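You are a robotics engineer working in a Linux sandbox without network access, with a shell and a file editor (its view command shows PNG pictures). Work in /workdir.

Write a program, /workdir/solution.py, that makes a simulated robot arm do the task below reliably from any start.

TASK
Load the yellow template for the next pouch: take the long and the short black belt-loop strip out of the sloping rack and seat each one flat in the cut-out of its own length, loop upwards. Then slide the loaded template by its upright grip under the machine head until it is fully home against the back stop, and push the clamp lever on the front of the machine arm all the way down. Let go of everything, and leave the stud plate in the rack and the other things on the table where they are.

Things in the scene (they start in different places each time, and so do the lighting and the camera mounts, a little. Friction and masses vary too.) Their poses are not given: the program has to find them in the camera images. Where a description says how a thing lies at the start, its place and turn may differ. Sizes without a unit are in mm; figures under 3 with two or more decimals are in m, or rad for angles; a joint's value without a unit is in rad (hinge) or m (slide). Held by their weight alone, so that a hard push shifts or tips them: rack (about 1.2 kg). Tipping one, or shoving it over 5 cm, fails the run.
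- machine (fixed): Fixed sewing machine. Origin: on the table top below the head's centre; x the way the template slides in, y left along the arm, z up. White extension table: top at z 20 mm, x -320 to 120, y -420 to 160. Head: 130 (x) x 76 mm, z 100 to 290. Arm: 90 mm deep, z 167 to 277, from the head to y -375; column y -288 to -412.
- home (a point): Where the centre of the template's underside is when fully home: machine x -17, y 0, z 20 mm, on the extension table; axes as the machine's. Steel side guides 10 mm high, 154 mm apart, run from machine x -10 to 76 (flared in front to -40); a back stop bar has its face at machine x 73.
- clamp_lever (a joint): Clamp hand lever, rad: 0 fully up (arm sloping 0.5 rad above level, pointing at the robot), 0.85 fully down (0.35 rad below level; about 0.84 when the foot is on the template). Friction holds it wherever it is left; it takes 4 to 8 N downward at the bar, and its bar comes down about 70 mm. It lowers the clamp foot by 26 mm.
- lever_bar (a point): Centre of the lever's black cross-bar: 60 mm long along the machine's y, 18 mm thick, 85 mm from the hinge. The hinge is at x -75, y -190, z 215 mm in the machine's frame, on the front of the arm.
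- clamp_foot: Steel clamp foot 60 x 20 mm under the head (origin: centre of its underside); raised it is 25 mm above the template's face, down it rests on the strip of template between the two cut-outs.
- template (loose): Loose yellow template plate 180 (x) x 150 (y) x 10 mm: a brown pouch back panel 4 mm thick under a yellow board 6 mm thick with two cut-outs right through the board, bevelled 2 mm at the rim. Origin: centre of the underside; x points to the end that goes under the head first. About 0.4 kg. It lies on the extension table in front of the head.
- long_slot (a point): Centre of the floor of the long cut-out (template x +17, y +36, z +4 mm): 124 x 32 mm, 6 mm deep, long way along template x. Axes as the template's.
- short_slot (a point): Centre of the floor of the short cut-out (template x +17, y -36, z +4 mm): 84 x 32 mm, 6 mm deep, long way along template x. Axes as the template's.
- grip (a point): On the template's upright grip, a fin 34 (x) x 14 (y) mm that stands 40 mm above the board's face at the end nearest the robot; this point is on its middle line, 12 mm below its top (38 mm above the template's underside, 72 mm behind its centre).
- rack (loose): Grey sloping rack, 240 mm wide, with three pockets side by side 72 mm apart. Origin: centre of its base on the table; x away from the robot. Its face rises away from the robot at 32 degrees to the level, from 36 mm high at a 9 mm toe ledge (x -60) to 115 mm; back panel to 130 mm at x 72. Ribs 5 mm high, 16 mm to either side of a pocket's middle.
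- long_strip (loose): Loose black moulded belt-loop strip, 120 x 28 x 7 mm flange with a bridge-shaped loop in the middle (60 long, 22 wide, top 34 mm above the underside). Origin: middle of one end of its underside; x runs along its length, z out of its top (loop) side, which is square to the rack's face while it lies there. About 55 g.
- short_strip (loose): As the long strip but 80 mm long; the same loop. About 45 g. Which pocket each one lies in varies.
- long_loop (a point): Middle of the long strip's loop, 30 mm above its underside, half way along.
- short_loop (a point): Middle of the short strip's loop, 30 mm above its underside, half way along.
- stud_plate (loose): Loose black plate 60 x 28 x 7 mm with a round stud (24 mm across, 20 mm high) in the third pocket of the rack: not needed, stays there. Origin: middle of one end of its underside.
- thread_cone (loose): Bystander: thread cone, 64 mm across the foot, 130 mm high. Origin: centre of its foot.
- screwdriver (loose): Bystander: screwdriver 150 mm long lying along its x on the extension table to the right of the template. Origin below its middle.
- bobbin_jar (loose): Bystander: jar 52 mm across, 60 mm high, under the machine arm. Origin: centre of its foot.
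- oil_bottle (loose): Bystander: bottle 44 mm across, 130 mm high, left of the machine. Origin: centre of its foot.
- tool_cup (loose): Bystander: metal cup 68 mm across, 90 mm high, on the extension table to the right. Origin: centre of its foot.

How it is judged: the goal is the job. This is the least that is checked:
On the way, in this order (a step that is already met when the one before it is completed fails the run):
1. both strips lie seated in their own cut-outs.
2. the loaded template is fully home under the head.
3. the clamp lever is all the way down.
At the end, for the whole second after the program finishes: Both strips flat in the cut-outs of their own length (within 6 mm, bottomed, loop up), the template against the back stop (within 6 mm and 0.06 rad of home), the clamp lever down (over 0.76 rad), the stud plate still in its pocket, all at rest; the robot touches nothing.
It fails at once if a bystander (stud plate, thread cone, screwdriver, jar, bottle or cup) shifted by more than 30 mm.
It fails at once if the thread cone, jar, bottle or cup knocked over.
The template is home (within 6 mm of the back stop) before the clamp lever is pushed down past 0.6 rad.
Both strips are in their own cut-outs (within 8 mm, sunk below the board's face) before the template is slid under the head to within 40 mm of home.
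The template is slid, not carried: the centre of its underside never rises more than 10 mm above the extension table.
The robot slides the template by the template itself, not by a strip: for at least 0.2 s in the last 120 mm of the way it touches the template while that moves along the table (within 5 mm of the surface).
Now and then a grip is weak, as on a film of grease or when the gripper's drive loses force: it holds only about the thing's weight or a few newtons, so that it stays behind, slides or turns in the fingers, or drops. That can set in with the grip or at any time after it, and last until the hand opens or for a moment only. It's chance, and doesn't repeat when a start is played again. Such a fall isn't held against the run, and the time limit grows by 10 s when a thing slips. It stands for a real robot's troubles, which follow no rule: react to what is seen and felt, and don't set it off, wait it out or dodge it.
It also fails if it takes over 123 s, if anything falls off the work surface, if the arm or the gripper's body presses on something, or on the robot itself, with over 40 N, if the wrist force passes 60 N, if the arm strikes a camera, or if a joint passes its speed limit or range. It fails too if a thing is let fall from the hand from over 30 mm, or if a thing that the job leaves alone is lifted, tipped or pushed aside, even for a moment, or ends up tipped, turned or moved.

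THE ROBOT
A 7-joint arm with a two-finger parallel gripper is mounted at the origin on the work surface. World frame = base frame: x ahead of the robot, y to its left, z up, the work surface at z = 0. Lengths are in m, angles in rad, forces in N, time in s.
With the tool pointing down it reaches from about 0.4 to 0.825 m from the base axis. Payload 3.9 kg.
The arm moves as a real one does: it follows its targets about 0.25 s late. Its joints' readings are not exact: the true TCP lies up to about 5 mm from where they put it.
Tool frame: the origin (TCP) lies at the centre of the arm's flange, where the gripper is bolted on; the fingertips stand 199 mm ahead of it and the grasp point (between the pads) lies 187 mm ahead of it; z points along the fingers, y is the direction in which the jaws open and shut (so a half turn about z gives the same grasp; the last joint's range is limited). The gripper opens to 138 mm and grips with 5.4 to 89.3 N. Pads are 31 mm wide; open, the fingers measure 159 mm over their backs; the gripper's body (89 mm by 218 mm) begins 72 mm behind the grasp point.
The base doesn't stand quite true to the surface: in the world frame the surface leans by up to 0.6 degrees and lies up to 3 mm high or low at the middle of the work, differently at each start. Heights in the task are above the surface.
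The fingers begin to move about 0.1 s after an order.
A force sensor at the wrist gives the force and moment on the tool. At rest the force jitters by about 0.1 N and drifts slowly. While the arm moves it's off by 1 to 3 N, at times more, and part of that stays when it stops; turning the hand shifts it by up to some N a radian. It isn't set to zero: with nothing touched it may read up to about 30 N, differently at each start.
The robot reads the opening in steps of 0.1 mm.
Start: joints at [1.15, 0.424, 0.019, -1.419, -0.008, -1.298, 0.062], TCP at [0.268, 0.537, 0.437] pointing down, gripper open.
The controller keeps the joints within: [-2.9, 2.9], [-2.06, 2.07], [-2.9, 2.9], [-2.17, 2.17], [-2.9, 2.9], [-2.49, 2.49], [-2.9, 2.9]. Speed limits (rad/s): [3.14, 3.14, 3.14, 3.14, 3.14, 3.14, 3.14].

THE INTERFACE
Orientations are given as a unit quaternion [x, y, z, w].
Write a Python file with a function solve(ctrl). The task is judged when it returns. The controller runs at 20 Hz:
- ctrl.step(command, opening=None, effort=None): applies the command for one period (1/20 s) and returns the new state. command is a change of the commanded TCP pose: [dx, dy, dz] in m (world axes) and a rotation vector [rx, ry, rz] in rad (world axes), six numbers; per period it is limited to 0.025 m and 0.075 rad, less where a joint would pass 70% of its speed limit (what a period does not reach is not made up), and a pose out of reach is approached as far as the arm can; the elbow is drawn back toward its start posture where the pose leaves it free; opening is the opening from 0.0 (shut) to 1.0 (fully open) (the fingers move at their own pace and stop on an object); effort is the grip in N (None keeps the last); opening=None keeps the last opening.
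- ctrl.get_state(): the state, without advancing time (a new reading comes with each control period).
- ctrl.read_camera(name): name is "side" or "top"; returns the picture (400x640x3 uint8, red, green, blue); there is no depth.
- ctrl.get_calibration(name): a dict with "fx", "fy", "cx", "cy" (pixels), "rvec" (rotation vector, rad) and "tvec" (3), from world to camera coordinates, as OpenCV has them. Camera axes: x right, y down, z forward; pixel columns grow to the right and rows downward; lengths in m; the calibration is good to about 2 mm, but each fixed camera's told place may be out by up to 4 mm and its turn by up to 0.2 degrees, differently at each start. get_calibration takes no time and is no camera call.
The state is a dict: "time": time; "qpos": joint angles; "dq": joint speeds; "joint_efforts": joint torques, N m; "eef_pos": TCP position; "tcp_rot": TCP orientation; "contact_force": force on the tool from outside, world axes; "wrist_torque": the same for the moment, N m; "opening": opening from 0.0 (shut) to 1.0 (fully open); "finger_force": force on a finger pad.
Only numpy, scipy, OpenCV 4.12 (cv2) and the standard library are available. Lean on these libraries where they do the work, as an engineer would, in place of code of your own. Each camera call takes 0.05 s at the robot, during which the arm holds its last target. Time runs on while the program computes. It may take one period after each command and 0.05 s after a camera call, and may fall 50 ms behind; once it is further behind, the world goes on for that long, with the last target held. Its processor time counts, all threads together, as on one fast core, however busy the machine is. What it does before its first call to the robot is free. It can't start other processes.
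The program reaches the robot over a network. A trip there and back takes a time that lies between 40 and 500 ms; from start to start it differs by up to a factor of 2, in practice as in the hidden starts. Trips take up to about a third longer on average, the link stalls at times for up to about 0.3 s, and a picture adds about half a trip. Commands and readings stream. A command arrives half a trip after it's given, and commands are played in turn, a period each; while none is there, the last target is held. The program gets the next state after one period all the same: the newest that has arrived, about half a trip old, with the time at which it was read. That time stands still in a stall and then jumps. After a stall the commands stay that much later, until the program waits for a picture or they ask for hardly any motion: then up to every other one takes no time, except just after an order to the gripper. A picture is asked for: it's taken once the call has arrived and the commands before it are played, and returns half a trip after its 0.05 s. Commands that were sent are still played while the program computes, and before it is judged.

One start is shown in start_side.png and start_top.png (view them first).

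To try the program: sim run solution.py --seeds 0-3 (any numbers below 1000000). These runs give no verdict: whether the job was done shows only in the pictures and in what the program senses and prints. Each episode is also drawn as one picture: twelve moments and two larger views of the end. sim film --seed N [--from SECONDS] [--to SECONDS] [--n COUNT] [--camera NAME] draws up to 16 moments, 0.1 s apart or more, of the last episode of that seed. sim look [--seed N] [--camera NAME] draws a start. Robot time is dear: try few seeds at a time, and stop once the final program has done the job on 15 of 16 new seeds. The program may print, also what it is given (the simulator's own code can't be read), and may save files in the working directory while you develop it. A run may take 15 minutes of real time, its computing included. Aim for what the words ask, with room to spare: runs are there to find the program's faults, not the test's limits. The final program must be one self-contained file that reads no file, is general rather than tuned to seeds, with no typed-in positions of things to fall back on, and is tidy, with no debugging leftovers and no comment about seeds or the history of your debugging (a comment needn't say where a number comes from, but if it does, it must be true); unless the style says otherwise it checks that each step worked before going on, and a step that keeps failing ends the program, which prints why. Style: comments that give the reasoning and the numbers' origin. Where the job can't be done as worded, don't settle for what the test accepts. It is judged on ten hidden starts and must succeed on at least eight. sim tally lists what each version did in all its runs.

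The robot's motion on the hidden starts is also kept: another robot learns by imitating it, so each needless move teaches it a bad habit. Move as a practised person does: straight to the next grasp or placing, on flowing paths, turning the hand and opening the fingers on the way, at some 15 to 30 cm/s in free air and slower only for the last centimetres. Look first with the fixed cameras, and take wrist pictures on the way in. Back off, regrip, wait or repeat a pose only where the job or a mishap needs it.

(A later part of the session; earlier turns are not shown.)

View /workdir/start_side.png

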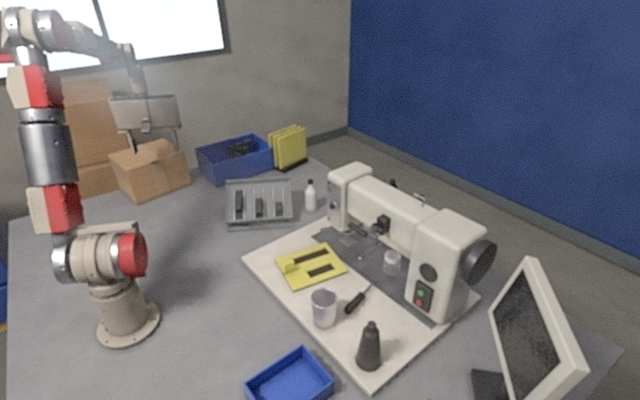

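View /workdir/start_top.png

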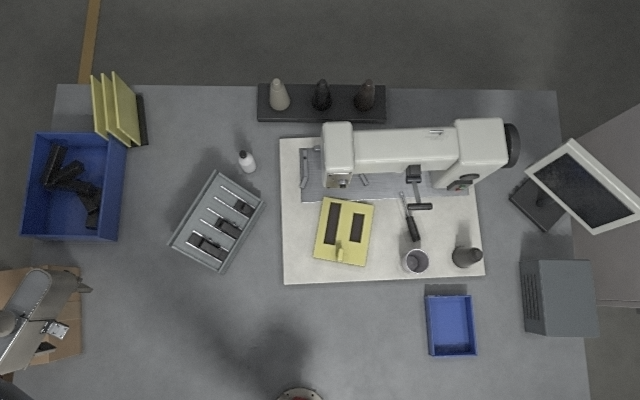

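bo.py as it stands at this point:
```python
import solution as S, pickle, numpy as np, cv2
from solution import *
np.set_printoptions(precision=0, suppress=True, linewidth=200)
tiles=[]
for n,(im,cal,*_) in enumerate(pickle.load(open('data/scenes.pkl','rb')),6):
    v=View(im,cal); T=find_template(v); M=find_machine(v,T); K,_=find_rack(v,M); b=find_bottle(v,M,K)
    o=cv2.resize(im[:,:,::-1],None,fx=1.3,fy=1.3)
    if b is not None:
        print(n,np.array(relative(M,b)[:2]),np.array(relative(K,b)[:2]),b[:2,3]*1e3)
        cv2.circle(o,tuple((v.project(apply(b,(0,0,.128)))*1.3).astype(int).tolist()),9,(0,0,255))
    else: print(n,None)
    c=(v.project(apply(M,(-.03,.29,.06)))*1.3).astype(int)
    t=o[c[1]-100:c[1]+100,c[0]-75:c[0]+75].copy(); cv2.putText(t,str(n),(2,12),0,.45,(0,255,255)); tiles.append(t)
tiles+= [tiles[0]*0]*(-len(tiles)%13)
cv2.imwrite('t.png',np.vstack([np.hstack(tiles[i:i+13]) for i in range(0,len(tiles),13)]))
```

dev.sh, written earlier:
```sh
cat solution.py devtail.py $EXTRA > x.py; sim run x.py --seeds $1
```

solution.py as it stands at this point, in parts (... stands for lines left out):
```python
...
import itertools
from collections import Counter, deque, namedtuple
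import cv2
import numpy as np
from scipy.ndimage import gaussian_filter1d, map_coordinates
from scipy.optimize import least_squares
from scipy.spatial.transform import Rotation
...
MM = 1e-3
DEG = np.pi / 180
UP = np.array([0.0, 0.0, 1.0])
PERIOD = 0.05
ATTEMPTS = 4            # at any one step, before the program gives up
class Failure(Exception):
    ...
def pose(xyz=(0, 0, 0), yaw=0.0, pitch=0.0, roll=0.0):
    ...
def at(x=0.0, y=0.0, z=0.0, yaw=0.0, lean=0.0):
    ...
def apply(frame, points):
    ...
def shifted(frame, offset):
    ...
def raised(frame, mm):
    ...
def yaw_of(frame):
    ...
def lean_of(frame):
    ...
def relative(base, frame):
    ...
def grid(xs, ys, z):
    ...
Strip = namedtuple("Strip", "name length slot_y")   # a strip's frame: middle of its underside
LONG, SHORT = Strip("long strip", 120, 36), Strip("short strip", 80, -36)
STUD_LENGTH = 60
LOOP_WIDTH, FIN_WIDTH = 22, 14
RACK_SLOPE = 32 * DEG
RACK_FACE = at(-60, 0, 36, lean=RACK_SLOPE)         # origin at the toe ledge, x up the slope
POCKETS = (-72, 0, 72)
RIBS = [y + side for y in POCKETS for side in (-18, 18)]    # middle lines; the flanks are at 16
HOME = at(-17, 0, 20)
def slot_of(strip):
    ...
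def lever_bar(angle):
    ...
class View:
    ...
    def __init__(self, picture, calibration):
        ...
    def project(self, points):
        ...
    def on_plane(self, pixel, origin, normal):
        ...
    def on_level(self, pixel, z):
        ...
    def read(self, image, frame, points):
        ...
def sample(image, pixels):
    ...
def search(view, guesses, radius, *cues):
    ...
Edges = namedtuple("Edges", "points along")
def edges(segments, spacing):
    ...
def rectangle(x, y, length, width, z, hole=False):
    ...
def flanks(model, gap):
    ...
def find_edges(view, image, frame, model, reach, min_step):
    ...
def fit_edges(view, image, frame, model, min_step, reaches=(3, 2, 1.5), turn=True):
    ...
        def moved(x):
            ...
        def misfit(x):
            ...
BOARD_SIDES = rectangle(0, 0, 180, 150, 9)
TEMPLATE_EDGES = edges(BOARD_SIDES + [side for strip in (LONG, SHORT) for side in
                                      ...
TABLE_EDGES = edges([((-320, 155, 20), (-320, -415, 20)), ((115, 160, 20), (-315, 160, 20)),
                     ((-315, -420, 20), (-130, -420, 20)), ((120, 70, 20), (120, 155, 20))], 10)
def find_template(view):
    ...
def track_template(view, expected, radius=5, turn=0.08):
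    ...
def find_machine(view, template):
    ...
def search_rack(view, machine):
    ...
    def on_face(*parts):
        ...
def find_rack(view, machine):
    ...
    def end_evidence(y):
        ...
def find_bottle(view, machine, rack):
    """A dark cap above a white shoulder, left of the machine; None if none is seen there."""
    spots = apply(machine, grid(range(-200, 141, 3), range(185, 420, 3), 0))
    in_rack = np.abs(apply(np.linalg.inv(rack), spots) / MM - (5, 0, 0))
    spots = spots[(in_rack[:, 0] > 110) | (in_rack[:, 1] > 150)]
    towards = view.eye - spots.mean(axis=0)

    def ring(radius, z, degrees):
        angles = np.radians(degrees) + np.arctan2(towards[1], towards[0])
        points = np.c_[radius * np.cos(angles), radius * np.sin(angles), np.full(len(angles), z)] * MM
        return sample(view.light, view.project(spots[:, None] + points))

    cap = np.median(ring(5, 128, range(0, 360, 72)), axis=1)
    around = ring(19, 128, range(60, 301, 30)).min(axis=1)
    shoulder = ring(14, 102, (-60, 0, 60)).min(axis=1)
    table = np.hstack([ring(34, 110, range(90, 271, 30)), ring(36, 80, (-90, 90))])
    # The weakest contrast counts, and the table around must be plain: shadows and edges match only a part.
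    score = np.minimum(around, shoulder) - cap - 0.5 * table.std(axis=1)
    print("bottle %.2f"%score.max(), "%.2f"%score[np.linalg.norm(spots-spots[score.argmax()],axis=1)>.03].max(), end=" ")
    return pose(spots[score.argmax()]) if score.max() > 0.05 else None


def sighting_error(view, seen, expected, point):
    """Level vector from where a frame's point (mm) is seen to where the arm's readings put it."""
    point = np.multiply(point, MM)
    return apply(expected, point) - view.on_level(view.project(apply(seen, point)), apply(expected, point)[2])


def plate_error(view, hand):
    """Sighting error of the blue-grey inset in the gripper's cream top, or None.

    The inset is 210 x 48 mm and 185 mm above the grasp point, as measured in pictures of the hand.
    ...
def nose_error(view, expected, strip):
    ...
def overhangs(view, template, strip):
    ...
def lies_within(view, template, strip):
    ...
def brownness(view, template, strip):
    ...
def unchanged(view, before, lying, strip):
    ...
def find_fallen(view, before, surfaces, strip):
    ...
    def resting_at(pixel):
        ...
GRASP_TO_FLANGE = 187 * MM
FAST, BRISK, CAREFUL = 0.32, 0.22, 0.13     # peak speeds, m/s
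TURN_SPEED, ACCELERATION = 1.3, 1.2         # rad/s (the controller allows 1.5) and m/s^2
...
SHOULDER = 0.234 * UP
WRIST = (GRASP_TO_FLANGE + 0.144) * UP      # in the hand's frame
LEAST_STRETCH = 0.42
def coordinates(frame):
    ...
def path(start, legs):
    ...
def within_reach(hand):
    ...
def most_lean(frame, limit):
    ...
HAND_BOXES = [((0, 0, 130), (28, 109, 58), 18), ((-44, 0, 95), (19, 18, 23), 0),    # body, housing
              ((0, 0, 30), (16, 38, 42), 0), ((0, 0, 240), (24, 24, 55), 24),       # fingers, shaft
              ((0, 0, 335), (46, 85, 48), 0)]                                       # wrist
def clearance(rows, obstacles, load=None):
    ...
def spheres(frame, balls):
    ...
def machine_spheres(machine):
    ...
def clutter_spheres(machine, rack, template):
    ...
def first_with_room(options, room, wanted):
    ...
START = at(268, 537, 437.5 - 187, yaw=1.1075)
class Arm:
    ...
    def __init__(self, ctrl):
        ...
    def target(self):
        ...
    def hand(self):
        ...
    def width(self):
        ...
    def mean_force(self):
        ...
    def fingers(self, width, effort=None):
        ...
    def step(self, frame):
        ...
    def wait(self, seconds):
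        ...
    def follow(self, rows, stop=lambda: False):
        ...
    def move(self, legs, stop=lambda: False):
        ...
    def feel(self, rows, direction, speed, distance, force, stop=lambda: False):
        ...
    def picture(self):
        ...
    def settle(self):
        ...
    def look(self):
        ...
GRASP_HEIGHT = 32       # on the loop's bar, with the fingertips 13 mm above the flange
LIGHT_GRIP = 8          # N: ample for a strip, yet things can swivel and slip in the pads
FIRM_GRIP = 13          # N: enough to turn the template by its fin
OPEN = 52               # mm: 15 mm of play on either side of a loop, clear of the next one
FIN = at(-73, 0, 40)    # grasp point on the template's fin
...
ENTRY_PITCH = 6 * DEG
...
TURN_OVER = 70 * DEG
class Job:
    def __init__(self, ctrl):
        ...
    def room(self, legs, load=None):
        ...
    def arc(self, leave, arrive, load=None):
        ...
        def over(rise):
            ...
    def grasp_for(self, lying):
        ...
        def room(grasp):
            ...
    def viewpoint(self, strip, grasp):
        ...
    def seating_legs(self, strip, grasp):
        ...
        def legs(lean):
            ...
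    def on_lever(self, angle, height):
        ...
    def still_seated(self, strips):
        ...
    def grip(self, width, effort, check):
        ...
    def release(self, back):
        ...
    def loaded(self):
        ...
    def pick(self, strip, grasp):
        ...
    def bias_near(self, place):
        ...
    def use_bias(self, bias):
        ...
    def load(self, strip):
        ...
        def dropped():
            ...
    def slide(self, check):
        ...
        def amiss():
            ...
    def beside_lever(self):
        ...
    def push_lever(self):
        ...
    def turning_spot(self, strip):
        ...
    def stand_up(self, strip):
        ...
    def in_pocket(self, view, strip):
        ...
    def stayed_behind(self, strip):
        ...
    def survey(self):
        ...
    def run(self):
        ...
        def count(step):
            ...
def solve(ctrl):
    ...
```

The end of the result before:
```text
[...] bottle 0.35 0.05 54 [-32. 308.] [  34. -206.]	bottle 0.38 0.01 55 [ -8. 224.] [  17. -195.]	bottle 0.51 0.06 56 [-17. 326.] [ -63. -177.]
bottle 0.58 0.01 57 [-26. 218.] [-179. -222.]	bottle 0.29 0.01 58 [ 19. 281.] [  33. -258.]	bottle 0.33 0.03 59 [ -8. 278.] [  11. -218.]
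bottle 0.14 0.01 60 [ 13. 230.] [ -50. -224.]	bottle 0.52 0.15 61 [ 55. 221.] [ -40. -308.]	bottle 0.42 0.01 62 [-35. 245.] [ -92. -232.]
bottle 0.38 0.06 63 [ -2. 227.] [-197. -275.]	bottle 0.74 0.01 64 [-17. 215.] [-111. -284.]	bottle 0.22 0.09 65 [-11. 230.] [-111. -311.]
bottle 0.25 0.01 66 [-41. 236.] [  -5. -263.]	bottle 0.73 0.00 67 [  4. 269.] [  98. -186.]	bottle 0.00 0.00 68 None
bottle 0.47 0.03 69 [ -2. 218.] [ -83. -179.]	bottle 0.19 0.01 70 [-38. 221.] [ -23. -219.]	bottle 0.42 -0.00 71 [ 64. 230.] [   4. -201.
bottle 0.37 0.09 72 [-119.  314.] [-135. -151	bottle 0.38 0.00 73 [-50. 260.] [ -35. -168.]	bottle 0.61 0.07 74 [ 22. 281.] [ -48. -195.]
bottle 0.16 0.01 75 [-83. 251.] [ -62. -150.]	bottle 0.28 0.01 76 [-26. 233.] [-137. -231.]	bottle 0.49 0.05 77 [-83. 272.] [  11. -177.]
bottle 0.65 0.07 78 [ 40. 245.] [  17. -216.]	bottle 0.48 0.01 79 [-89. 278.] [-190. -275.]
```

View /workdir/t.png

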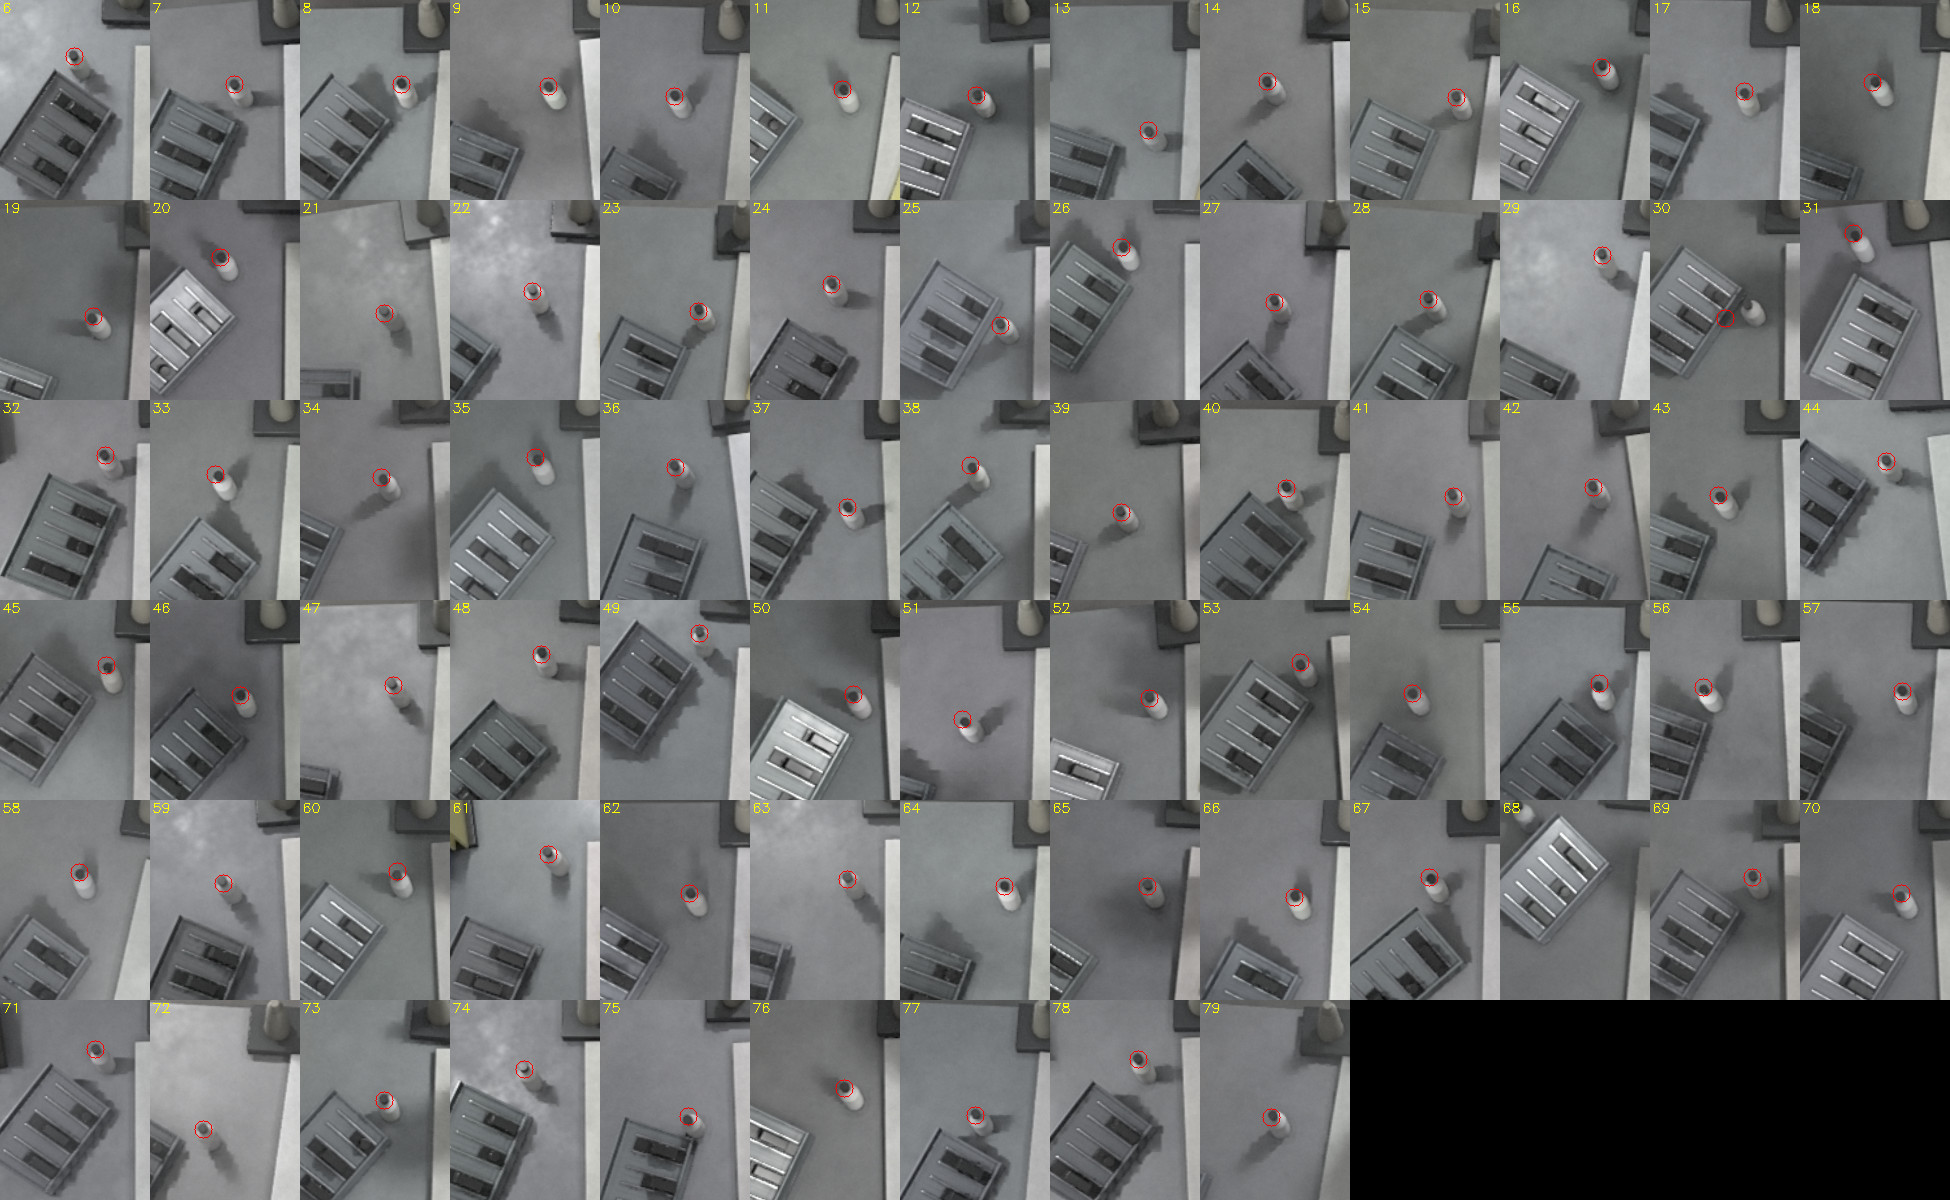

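```bash
cd /workdir && python3 - <<'E'
s=open('solution.py').read()
a=s.index("    cap = np.median(ring(5"); b=s.index("def sighting_error")
s=s[:a]+'''    cap = np.median(ring(5, 128, range(0, 360, 72)), axis=1)
    around = ring(19, 128, range(60, 301, 30)) - cap[:, None]
    shoulder = ring(15, 100, (-55, 0, 55)) - cap[:, None]
    beside = np.maximum(ring(34, 90, (70, 100)).mean(axis=1), ring(34, 90, (-70, -100)).mean(axis=1)) - cap
    # Lit from the front, the shoulder outshines the table. The weakest of three contrasts counts,
    # since shadows and edges match one or two of them.
    lit = np.min([np.sort(around)[:, 2], shoulder.mean(axis=1) / 2, shoulder.mean(axis=1) - beside + 0.2], axis=0)
    # Lit from behind it does not, but then the cap is a lone dark spot on a plain ground.
    backlit = np.hstack([around, shoulder]).min(axis=1) - 0.5 * ring(34, 110, range(90, 271, 30)).std(axis=1)
    score = np.maximum(lit, backlit)
    print("bottle %.2f"%score.max(), "%.2f"%score[np.linalg.norm(spots-spots[score.argmax()],axis=1)>.03].max(), end=" ")
    return pose(spots[score.argmax()]) if score.max() > 0.16 else None


'''+s[b:]
open('solution.py','w').write(s)
E
python3 bo.py 2>&1 | grep -v WARN | cut -c1-32| paste - - - -; sed -i '/print("bottle/d' solution.py;  python3 dry.py 2>&1 | grep -v WARN | awk '{print}' | grep -E "^(21|22|25|29|30|41|47|59|72|74|75) |cannot"
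```

```text
bottle 0.59 0.17 6 [ 52. 284.] [	bottle 0.69 0.16 7 [-14. 254.] [	bottle 0.75 0.16 8 [-11. 224.] [	bottle 0.48 0.19 9 [-29. 224.] [
bottle 0.52 0.17 10 [-44. 278.] 	bottle 0.48 0.10 11 [-20. 239.] 	bottle 0.42 0.18 12 [-41. 272.] 	bottle 0.43 0.10 13 [-119.  215.
bottle 0.55 0.10 14 [ -8. 293.] 	bottle 0.42 0.10 15 [-35. 206.] 	bottle 0.46 0.14 16 [ 34. 230.] 	bottle 0.58 0.10 17 [-29. 239.] 
bottle 0.52 0.09 18 [-11. 281.] 	bottle 0.37 0.11 19 [-83. 230.] 	bottle 0.40 0.08 20 [ 52. 287.] 	bottle 0.29 0.10 21 [-80. 257.] 
bottle 0.47 0.12 22 [-29. 263.] 	bottle 0.49 0.11 23 [-62. 224.] 	bottle 0.55 0.17 24 [-11. 266.] 	bottle 0.35 0.08 25 [-107.  218.
bottle 0.50 0.11 26 [ 67. 287.] 	bottle 0.51 0.10 27 [-56. 278.] 	bottle 0.54 0.08 28 [-47. 266.] 	bottle 0.53 0.13 29 [ 64. 233.] 
bottle 0.18 0.17 30 [-101.  284.	bottle 0.45 0.15 31 [100. 314.] 	bottle 0.54 0.10 32 [ 55. 212.] 	bottle 0.57 0.19 33 [  7. 302.] 
bottle 0.38 0.14 34 [  1. 260.] 	bottle 0.36 0.06 35 [ 37. 254.] 	bottle 0.43 0.13 36 [ 25. 269.] 	bottle 0.68 0.10 37 [-68. 230.] 
bottle 0.50 0.11 38 [ 34. 293.] 	bottle 0.41 0.19 39 [-77. 287.] 	bottle 0.64 0.16 40 [-20. 254.] 	bottle 0.37 0.17 41 [-41. 215.] 
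bottle 0.37 0.13 42 [-29. 236.] 	bottle 0.60 0.16 43 [-38. 293.] 	bottle 0.59 0.13 44 [ 37. 248.] 	bottle 0.51 0.11 45 [ 28. 212.] 
bottle 0.47 0.14 46 [-38. 245.] 	bottle 0.72 0.14 47 [-14. 239.] 	bottle 0.70 0.16 48 [ 58. 251.] 	bottle 0.53 0.18 49 [109. 239.] 
bottle 0.48 0.06 50 [-47. 212.] 	bottle 0.65 0.14 51 [-98. 302.] 	bottle 0.32 0.14 52 [-47. 224.] 	bottle 0.38 0.18 53 [ 31. 218.] 
bottle 0.40 0.16 54 [-29. 305.] 	bottle 0.50 0.12 55 [-17. 230.] 	bottle 0.54 0.19 56 [-23. 329.] 	bottle 0.59 0.16 57 [-26. 218.] 
bottle 0.44 0.14 58 [ 16. 281.] 	bottle 0.33 0.06 59 [ -8. 278.] 	bottle 0.33 0.11 60 [  1. 233.] 	bottle 0.52 0.34 61 [ 55. 221.] 
bottle 0.46 0.09 62 [-35. 242.] 	bottle 0.36 0.07 63 [ -2. 227.] 	bottle 0.76 0.15 64 [-17. 215.] 	bottle 0.26 0.15 65 [-14. 230.] 
bottle 0.52 0.11 66 [-44. 236.] 	bottle 0.75 0.14 67 [  4. 269.] 	bottle 0.07 0.06 68 None	bottle 0.47 0.16 69 [ -2. 218.] 
bottle 0.40 0.09 70 [-41. 221.] 	bottle 0.42 0.13 71 [ 64. 230.] 	bottle 0.38 0.09 72 [-119.  314.	bottle 0.42 0.17 73 [-50. 260.] 
bottle 0.62 0.12 74 [ 22. 281.] 	bottle 0.29 0.02 75 [-83. 251.] 	bottle 0.49 0.12 76 [-20. 230.] 	bottle 0.50 0.25 77 [-83. 272.] 
bottle 0.65 0.15 78 [ 40. 245.] 	bottle 0.49 0.09 79 [-83. 275.] 		
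21 [-162.6   29.   -21.3] [-12, -6, 0, 6, '@65/95', 'fing 11'] room [23.4 23.4 16.2] loop 13 reach [420. 421. 433.] zmax 142 t 23.5 rot 0.065 76
22 [-167.9   27.4   19.9] [0, 6, 0, 6, '@63/93', 'fing 11'] room [35.2 33.3 16.2] loop 13 reach [434. 452. 433.] zmax 141 t 22.2 rot 0.040 76
25 [-187.8  -15.6   15.8] [0, 6, 0, 10, '@2/97', 'fing 10'] room [22.2  7.6 10.4] loop 13 reach [471. 480. 432.] zmax 188 t 23.2 rot 0.055 76
29 [-181.2  -30.3   -6.4] [-4, 2, -16, 4, '@2/94', 'fing 12'] room [50.3  9.3 11.6] loop 14 reach [420. 429. 432.] zmax 140 t 23.6 rot 0.065 76
30 [-157.2   21.2  -21.7] [0, 6, -20, -10, '@0/95', 'fing 11'] room [16.5 10.  10. ] loop 15 reach [451. 481. 432.] zmax 202 t 23.3 rot 0.065 76
41 [-154.3  -10.4    6.5] [0, 6, 0, -4, '@0/95', 'fing 12'] room [31.   9.5  9.5] loop 15 reach [472. 448. 462.] zmax 139 t 22.2 rot 0.065 76
47 [-148.9  -12.3   20.3] [0, 6, 0, 2, '@3/94', 'fing 12'] room [24.4 11.9 11.8] loop 12 reach [436. 500. 465.] zmax 141 t 22.1 rot 0.059 76
59 [-178.6  -22.2   27.2] [0, 6, 0, -4, '@2/99', 'fing 12'] room [54.4  8.7 10. ] loop 15 reach [420. 434. 432.] zmax 139 t 20.9 rot 0.062 76
72 [-159.1  -12.5  -24.6] [0, 6, 0, 6, '@63/93', 'fing 11'] room [33.4 16.8 16.2] loop 14 reach [437. 462. 434.] zmax 142 t 23.6 rot 0.062 76
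74 [-164.2   -0.4   14.5] [0, 6, 0, 6, '@2/93', 'fing 11'] room [38.5 11.  11.9] loop 13 reach [444. 475. 429.] zmax 140 t 21.7 rot 0.065 76
75 [-154.3   17.8   24.6] [0, 6, -4, 2, '@0/93', 'fing 12'] room [18.3 14.6 16. ] loop 13 reach [432. 426. 430.] zmax 163 t 21.5 rot 0.065 76
```

```bash
cd /workdir && python3 - <<'E'
s=open('solution.py').read()
a=s.index("    cap = np.median(ring(5"); b=s.index("def sighting_error")
s=s[:a]+'''    cap = np.median(ring(5, 128, range(0, 360, 72)), axis=1)
    around = ring(18, 128, range(0, 360, 36)) - cap[:, None]
    shoulder = ring(16, 98, (-50, 0, 50)).mean(axis=1) - cap
    beside = np.maximum(ring(34, 90, (70, 100)).mean(axis=1), ring(34, 90, (-70, -100)).mean(axis=1)) - cap
    # Lit from the front, the shoulder outshines the table. The weakest of three contrasts counts,
    # since shadows and edges match one or two of them.
    lit = np.min([np.sort(around)[:, 3], shoulder / 2, shoulder - beside + 0.2], axis=0)
    # Lit from behind it does not, but then the cap is a lone dark spot on a plain ground.
    backlit = around.min(axis=1) - 0.5 * ring(34, 110, range(90, 271, 30)).std(axis=1)
    score = np.maximum(lit, backlit)
    print("bottle %.2f"%score.max(), "%.2f"%score[np.linalg.norm(spots-spots[score.argmax()],axis=1)>.03].max(), end=" ")
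    return pose(spots[score.argmax()]) if score.max() > 0.16 else None


'''+s[b:]
s=s.replace("(in_rack[:, 0] > 110) | (in_rack[:, 1] > 150)","(in_rack[:, 0] > 115) | (in_rack[:, 1] > 150)")
open('solution.py','w').write(s)
E
python3 bo.py 2>&1 | grep -v WARN | cut -c1-32| paste - - - -; sed -i '/print("bottle/d' solution.py
```

```text
bottle 0.57 0.18 6 [ 52. 284.] [	bottle 0.67 0.21 7 [-14. 254.] [	bottle 0.74 0.19 8 [ -8. 221.] [	bottle 0.48 0.20 9 [-29. 224.] [
bottle 0.51 0.19 10 [-38. 281.] 	bottle 0.52 0.16 11 [-17. 242.] 	bottle 0.42 0.19 12 [-41. 272.] 	bottle 0.41 0.13 13 [-119.  215.
bottle 0.56 0.17 14 [ -8. 293.] 	bottle 0.42 0.16 15 [-35. 206.] 	bottle 0.47 0.14 16 [ 34. 230.] 	bottle 0.56 0.21 17 [-32. 239.] 
bottle 0.56 0.18 18 [-11. 281.] 	bottle 0.41 0.12 19 [-86. 230.] 	bottle 0.52 0.07 20 [ 46. 287.] 	bottle 0.33 0.14 21 [-80. 257.] 
bottle 0.42 0.31 22 [-29. 263.] 	bottle 0.51 0.19 23 [-68. 221.] 	bottle 0.51 0.18 24 [-11. 266.] 	bottle 0.35 0.10 25 [-107.  218.
bottle 0.53 0.13 26 [ 73. 287.] 	bottle 0.48 0.16 27 [-53. 278.] 	bottle 0.57 0.18 28 [-47. 266.] 	bottle 0.53 0.14 29 [ 64. 233.] 
bottle 0.22 0.20 30 [-65. 224.] 	bottle 0.55 0.17 31 [100. 311.] 	bottle 0.51 0.14 32 [ 55. 212.] 	bottle 0.57 0.21 33 [  4. 296.] 
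bottle 0.39 0.18 34 [ -2. 260.] 	bottle 0.46 0.16 35 [ 37. 254.] 	bottle 0.38 0.19 36 [ 25. 269.] 	bottle 0.67 0.21 37 [-65. 230.] 
bottle 0.49 0.20 38 [ 28. 290.] 	bottle 0.47 0.21 39 [-77. 287.] 	bottle 0.64 0.16 40 [-20. 254.] 	bottle 0.36 0.23 41 [-41. 215.] 
bottle 0.36 0.20 42 [-29. 236.] 	bottle 0.60 0.17 43 [-38. 293.] 	bottle 0.59 0.18 44 [ 37. 248.] 	bottle 0.53 0.17 45 [ 25. 215.] 
bottle 0.47 0.25 46 [-38. 245.] 	bottle 0.70 0.12 47 [-14. 239.] 	bottle 0.70 0.17 48 [ 61. 248.] 	bottle 0.48 0.16 49 [109. 239.] 
bottle 0.48 0.07 50 [-47. 212.] 	bottle 0.67 0.20 51 [-98. 299.] 	bottle 0.38 0.17 52 [-47. 224.] 	bottle 0.38 0.17 53 [ 25. 215.] 
bottle 0.40 0.17 54 [-38. 308.] 	bottle 0.51 0.13 55 [-17. 230.] 	bottle 0.55 0.20 56 [-23. 329.] 	bottle 0.56 0.23 57 [-26. 224.] 
bottle 0.45 0.15 58 [ 16. 284.] 	bottle 0.35 0.09 59 [ -8. 278.] 	bottle 0.37 0.12 60 [  4. 233.] 	bottle 0.46 0.41 61 [ 55. 224.] 
bottle 0.46 0.14 62 [-35. 242.] 	bottle 0.31 0.08 63 [  1. 227.] 	bottle 0.76 0.17 64 [-14. 215.] 	bottle 0.26 0.16 65 [-11. 230.] 
bottle 0.54 0.15 66 [-41. 236.] 	bottle 0.77 0.16 67 [  4. 269.] 	bottle 0.07 0.07 68 None	bottle 0.44 0.18 69 [  1. 221.] 
bottle 0.42 0.08 70 [-44. 221.] 	bottle 0.41 0.22 71 [ 64. 230.] 	bottle 0.36 0.08 72 [-119.  314.	bottle 0.44 0.20 73 [-50. 260.] 
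bottle 0.62 0.23 74 [ 22. 281.] 	bottle 0.26 0.07 75 [-83. 251.] 	bottle 0.53 0.15 76 [-26. 230.] 	bottle 0.49 0.29 77 [-83. 272.] 
bottle 0.59 0.22 78 [ 40. 245.] 	bottle 0.47 0.17 79 [-86. 275.]
```

```bash
cd /workdir && EXTRA=inj_drop.py sh dev.sh 104-105 2>&1 | grep -v -E "WARN|settle"
```

```text
seed 104: stopped at 123.01 s: out of time (123.01 s, 2.48 s of it while the program computed)
  peaks (forces smoothed over 0.04 s; joint_speed as a share of its limit): {'wrist_N': 53.12, 'joint_speed': 0.47}
  printed:
    plate [3.72 1.03 0.  ]
    INJECT drop long strip 6.4833
    fallen False 0.5724589228630066
    fallen True 0.8081810474395752
    found long strip [-174.4   208.7    -2.62] 2.0469737016526324e-13 False True
    spot [-300.    235.     -1.22] 6.999967169343318
    pinch 26.609265638016293 2.0324747005967922 -1.275087739425592
    set False -8.586358874108166 120.0112516354121
    RESYNC
    fallen False 0.8543792963027954
    fallen True 0.7072831988334656
    found long strip [-305.19  245.32    0.36] 2.7755575615628914e-14 False False
    nose [1.27 2.22 0.  ]
    lean 6 0 felt True -1.8 [ 0.25 -0.12]
    INJECT drop short strip 43.1417
    moved [-0.02  0.07 -0.  ] [ 1.25 -0.13 -0.67  0.6 ] [ 1.05  0.19 -0.3   0.68] [-0.17 -0.08]
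    RESYNC
    RESYNC
    nose None
    lean -2 -8 felt True -6.5 [ 0.13 -0.04]
    moved [-0.06 -0.2  -0.  ] [ 0.99 -0.06 -0.44  0.02] [ 0.89 11.77  9.97  1.01] [0.01 3.  ]
    fallen False 0.6421809196472168
    fallen True 0.4773879945278168
    found long strip [-181.67    6.41    0.03] 27.999999999999908 False False
    fallen False 0.7201694846153259
    fallen True 0.5080502033233643
    found short strip [-178.92    9.51    0.07] 27.99999999999999 True False
    fallen False 0.7727906703948975
    fallen True 0.5014164447784424
    found long strip [-159.84    2.7    -0.25] 27.9999999999999 False False
    fallen False 0.7284166216850281
    fallen True 0.49171021580696106
    found short strip [-177.89    7.4    -0.21] 27.999999999999982 False False
    nose [-2.18  1.41 -0.  ]
    lean 6 0 felt True -2.9 [0.12 0.05]
    RESYNC
    RESYNC
    fallen False 0.5783738493919373
    fallen True 0.745143473148346
    found short strip [-158.49   81.2     3.09] 27.999999999999975 False True
    spot [-300.    235.     -1.22] 6.999967169343318
    pinch 8.39389242658592 1.4564311692868182 -1.275087739425592
    fallen False 0.5987600088119507
    fallen True 0.7437593936920166
    found short strip [-157.01   81.67    3.1 ] 27.99999999999997 False True
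    spot [-300.    235.     -1.22] 6.999967169343318
    pinch 8.30525352642348 1.4756617847996072 -1.275087739425592
seed 105: ran (69.39 s, 1.85 s of it while the program computed)
  peaks (forces smoothed over 0.04 s; joint_speed as a share of its limit): {'wrist_N': 42.48, 'joint_speed': 0.57}
  printed:
    plate [-6.68 -4.88  0.  ]
    INJECT drop long strip 7.025
    fallen False 0.5812658071517944
    fallen True 0.6218420267105103
    found long strip [-211.47  190.03   -2.02] -2.0816681711721685e-14 False True
    spot [-300.    235.      2.36] 34.034666808476835
    pinch 29.360457626812412 2.688492885697819 2.361966213494243
    fallen False 0.6085073351860046
    fallen True 0.6616586446762085
    found long strip [-180.5   191.14    1.26] -2.0816681711721685e-14 False True
    spot [-300.    235.      2.36] 34.034666808476835
    pinch 28.679856281458722 -0.3146924214817643 2.361966213494243
    set False -6.977922993172621 49.83166157871783
    fallen False 0.7486700415611267
    fallen True 0.5871195197105408
    found long strip [-312.87  220.39    1.76] 3.2959746043559335e-14 False False
    fallen False 0.6044672131538391
    fallen True 0.546759307384491
    found long strip [-299.07  223.55    1.72] 3.2959746043559335e-14 False False
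    fallen False 0.5975061058998108
    fallen True 0.5645620822906494
    found long strip [-300.74  223.03    1.72] 3.2959746043559335e-14 False False
    fallen False 0.6171046495437622
    fallen True 0.5781795978546143
    found long strip [-302.58  222.91    1.68] 3.2959746043559335e-14 False False
    Stopped: loading the long strip failed 4 times.
    id 97326 t 67.3
seed 104 drawn, picture: /workdir/pics/film_22_104.png
seed 105 drawn, picture: /workdir/pics/film_22_105.png
2 run
```

View /workdir/pics/film_22_104.png

View /workdir/pics/film_22_105.png

```bash
cd /workdir && ls -t data/r_* | head -3; cat fin.py rz.py; sim tally | tail -3
```

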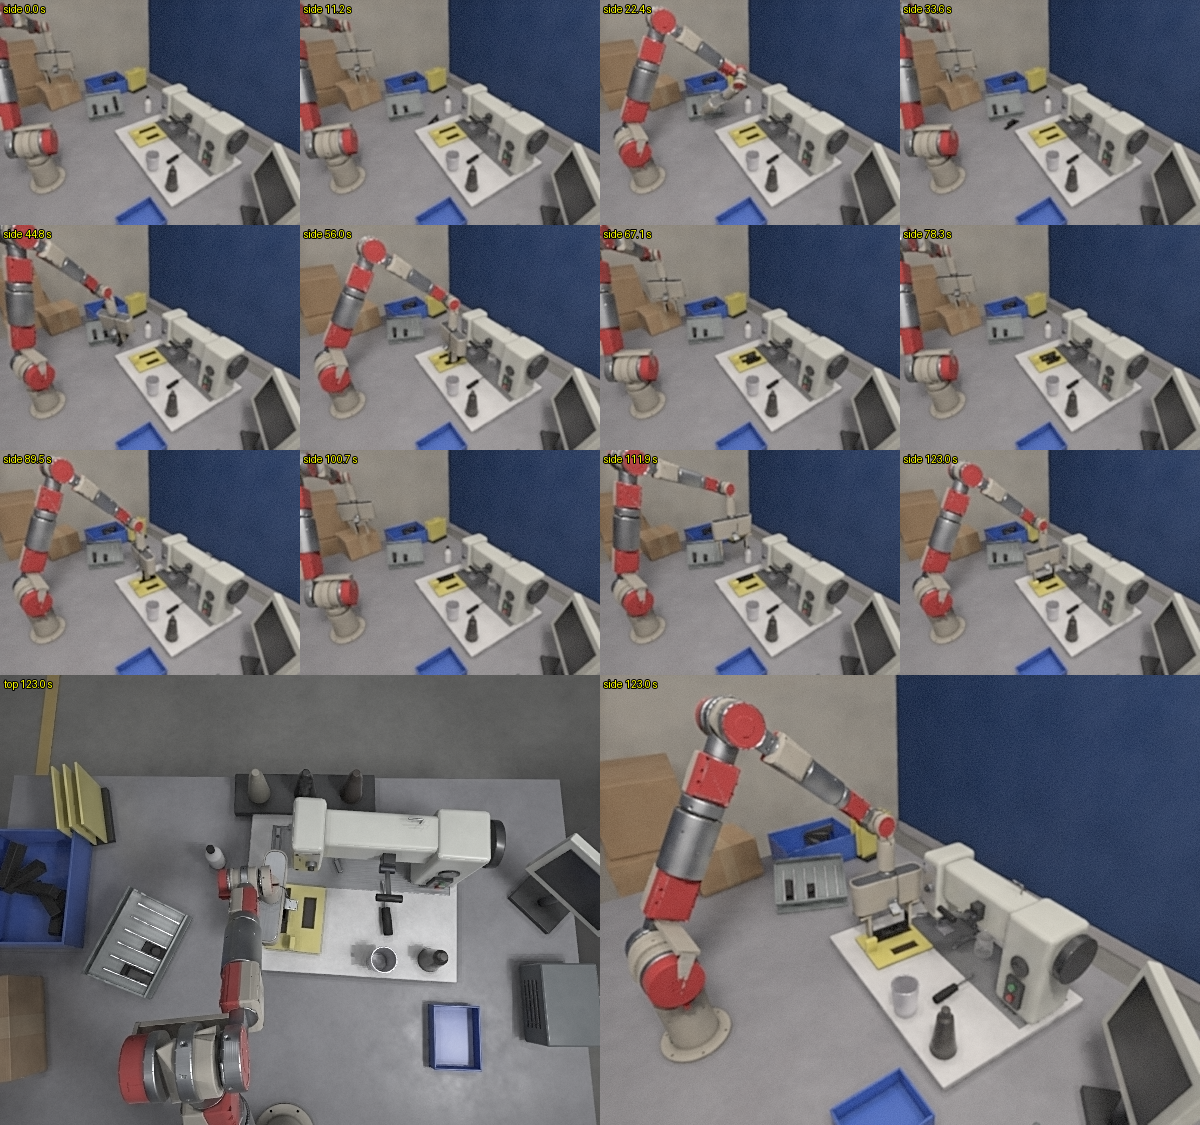

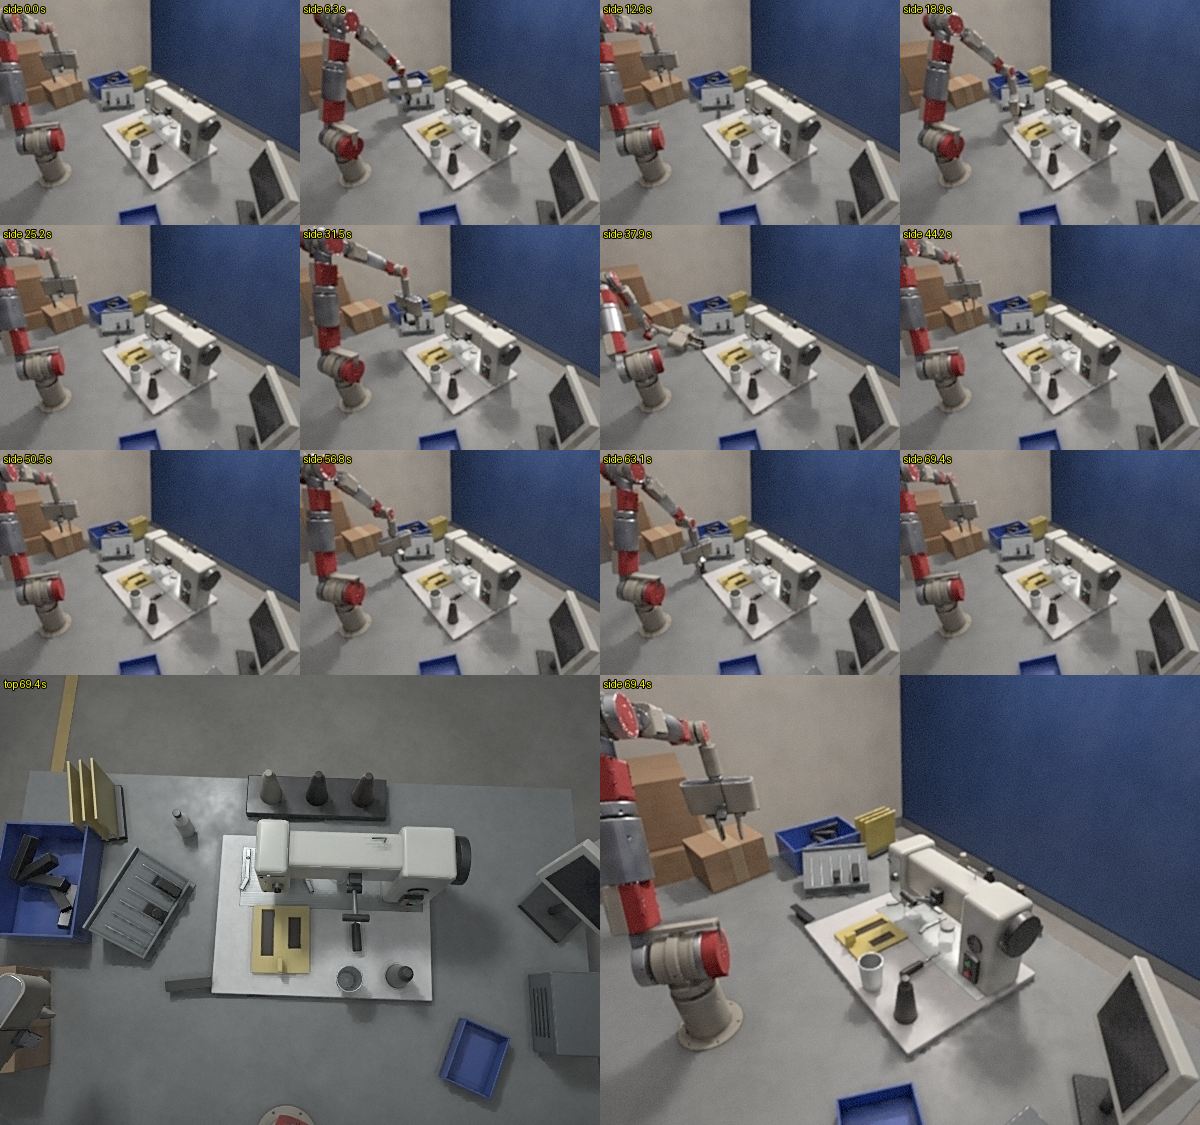

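```text
data/r_97326.pkl
data/r_95211.pkl
data/r_96474.pkl
from solution import *; from vis import ortho
import pickle,sys
r=[]
for k in sys.argv[1:]:
    k,*i=k.split(':'); d=pickle.load(open('data/r_%s.pkl'%k,'rb')); im,c,st,T=d['pics'][int(i[0]) if i else -1]; v=View(im,c); v.rgb=im.astype(np.float32)
    o=ortho(v,d['M']@at(z=10),(-.38,.04),(-.1,.55),.0007)[:600,:928]*1.3; cv2.putText(o,k,(0,15),0,.6,(255,0,0)); r.append(o)
r+=[r[0]*0]*(len(r)%2)
cv2.imwrite('t.png',np.vstack([np.hstack(r[i:i+2]) for i in range(0,len(r),2)])[...,::-1])
from solution import *; from plot import plot
import pickle,sys
d=pickle.load(open('data/r_%s.pkl'%sys.argv[1],'rb')); L=[l for l in d['log'] if float(sys.argv[2])<l[1]['time']<float(sys.argv[3])]; g=lambda k:np.array([l[1][k] for l in L]); t=g('time'); c=np.array([l[0] for l in L])
R=Rotation.from_quat(g('tcp_rot')); h=g('eef_pos')+R.apply([0,0,.187]); e=Rotation.from_matrix(R.as_matrix()@np.diag([1,-1,-1])).as_euler('ZYX'); F=g('contact_force')-d['log'][0][1]['contact_force']
np.set_printoptions(precision=1,suppress=True,linewidth=200)
for i in range(0,len(t),int(sys.argv[4]) if len(sys.argv)>4 else 1): print('%.2f'%t[i],(c[i,:3]-c[-1,:3])*1e3,(h[i]-c[-1,:3])*1e3,(e[i]-c[-1,3:])*1e3,F[i],g('qpos')[i]*1e3-g('qpos')[-1]*1e3)
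version 6, x.py: 4 runs, on seeds 104-107; peak wrist force 10 N, highest fall 60 mm, largest shift of a thing to be left alone 4 mm
version 7, x.py: 2 runs, on seeds 104-105; peak wrist force 53 N, highest fall 42 mm, largest shift of a thing to be left alone 34 mm
The program as it stands hasn't run.
```

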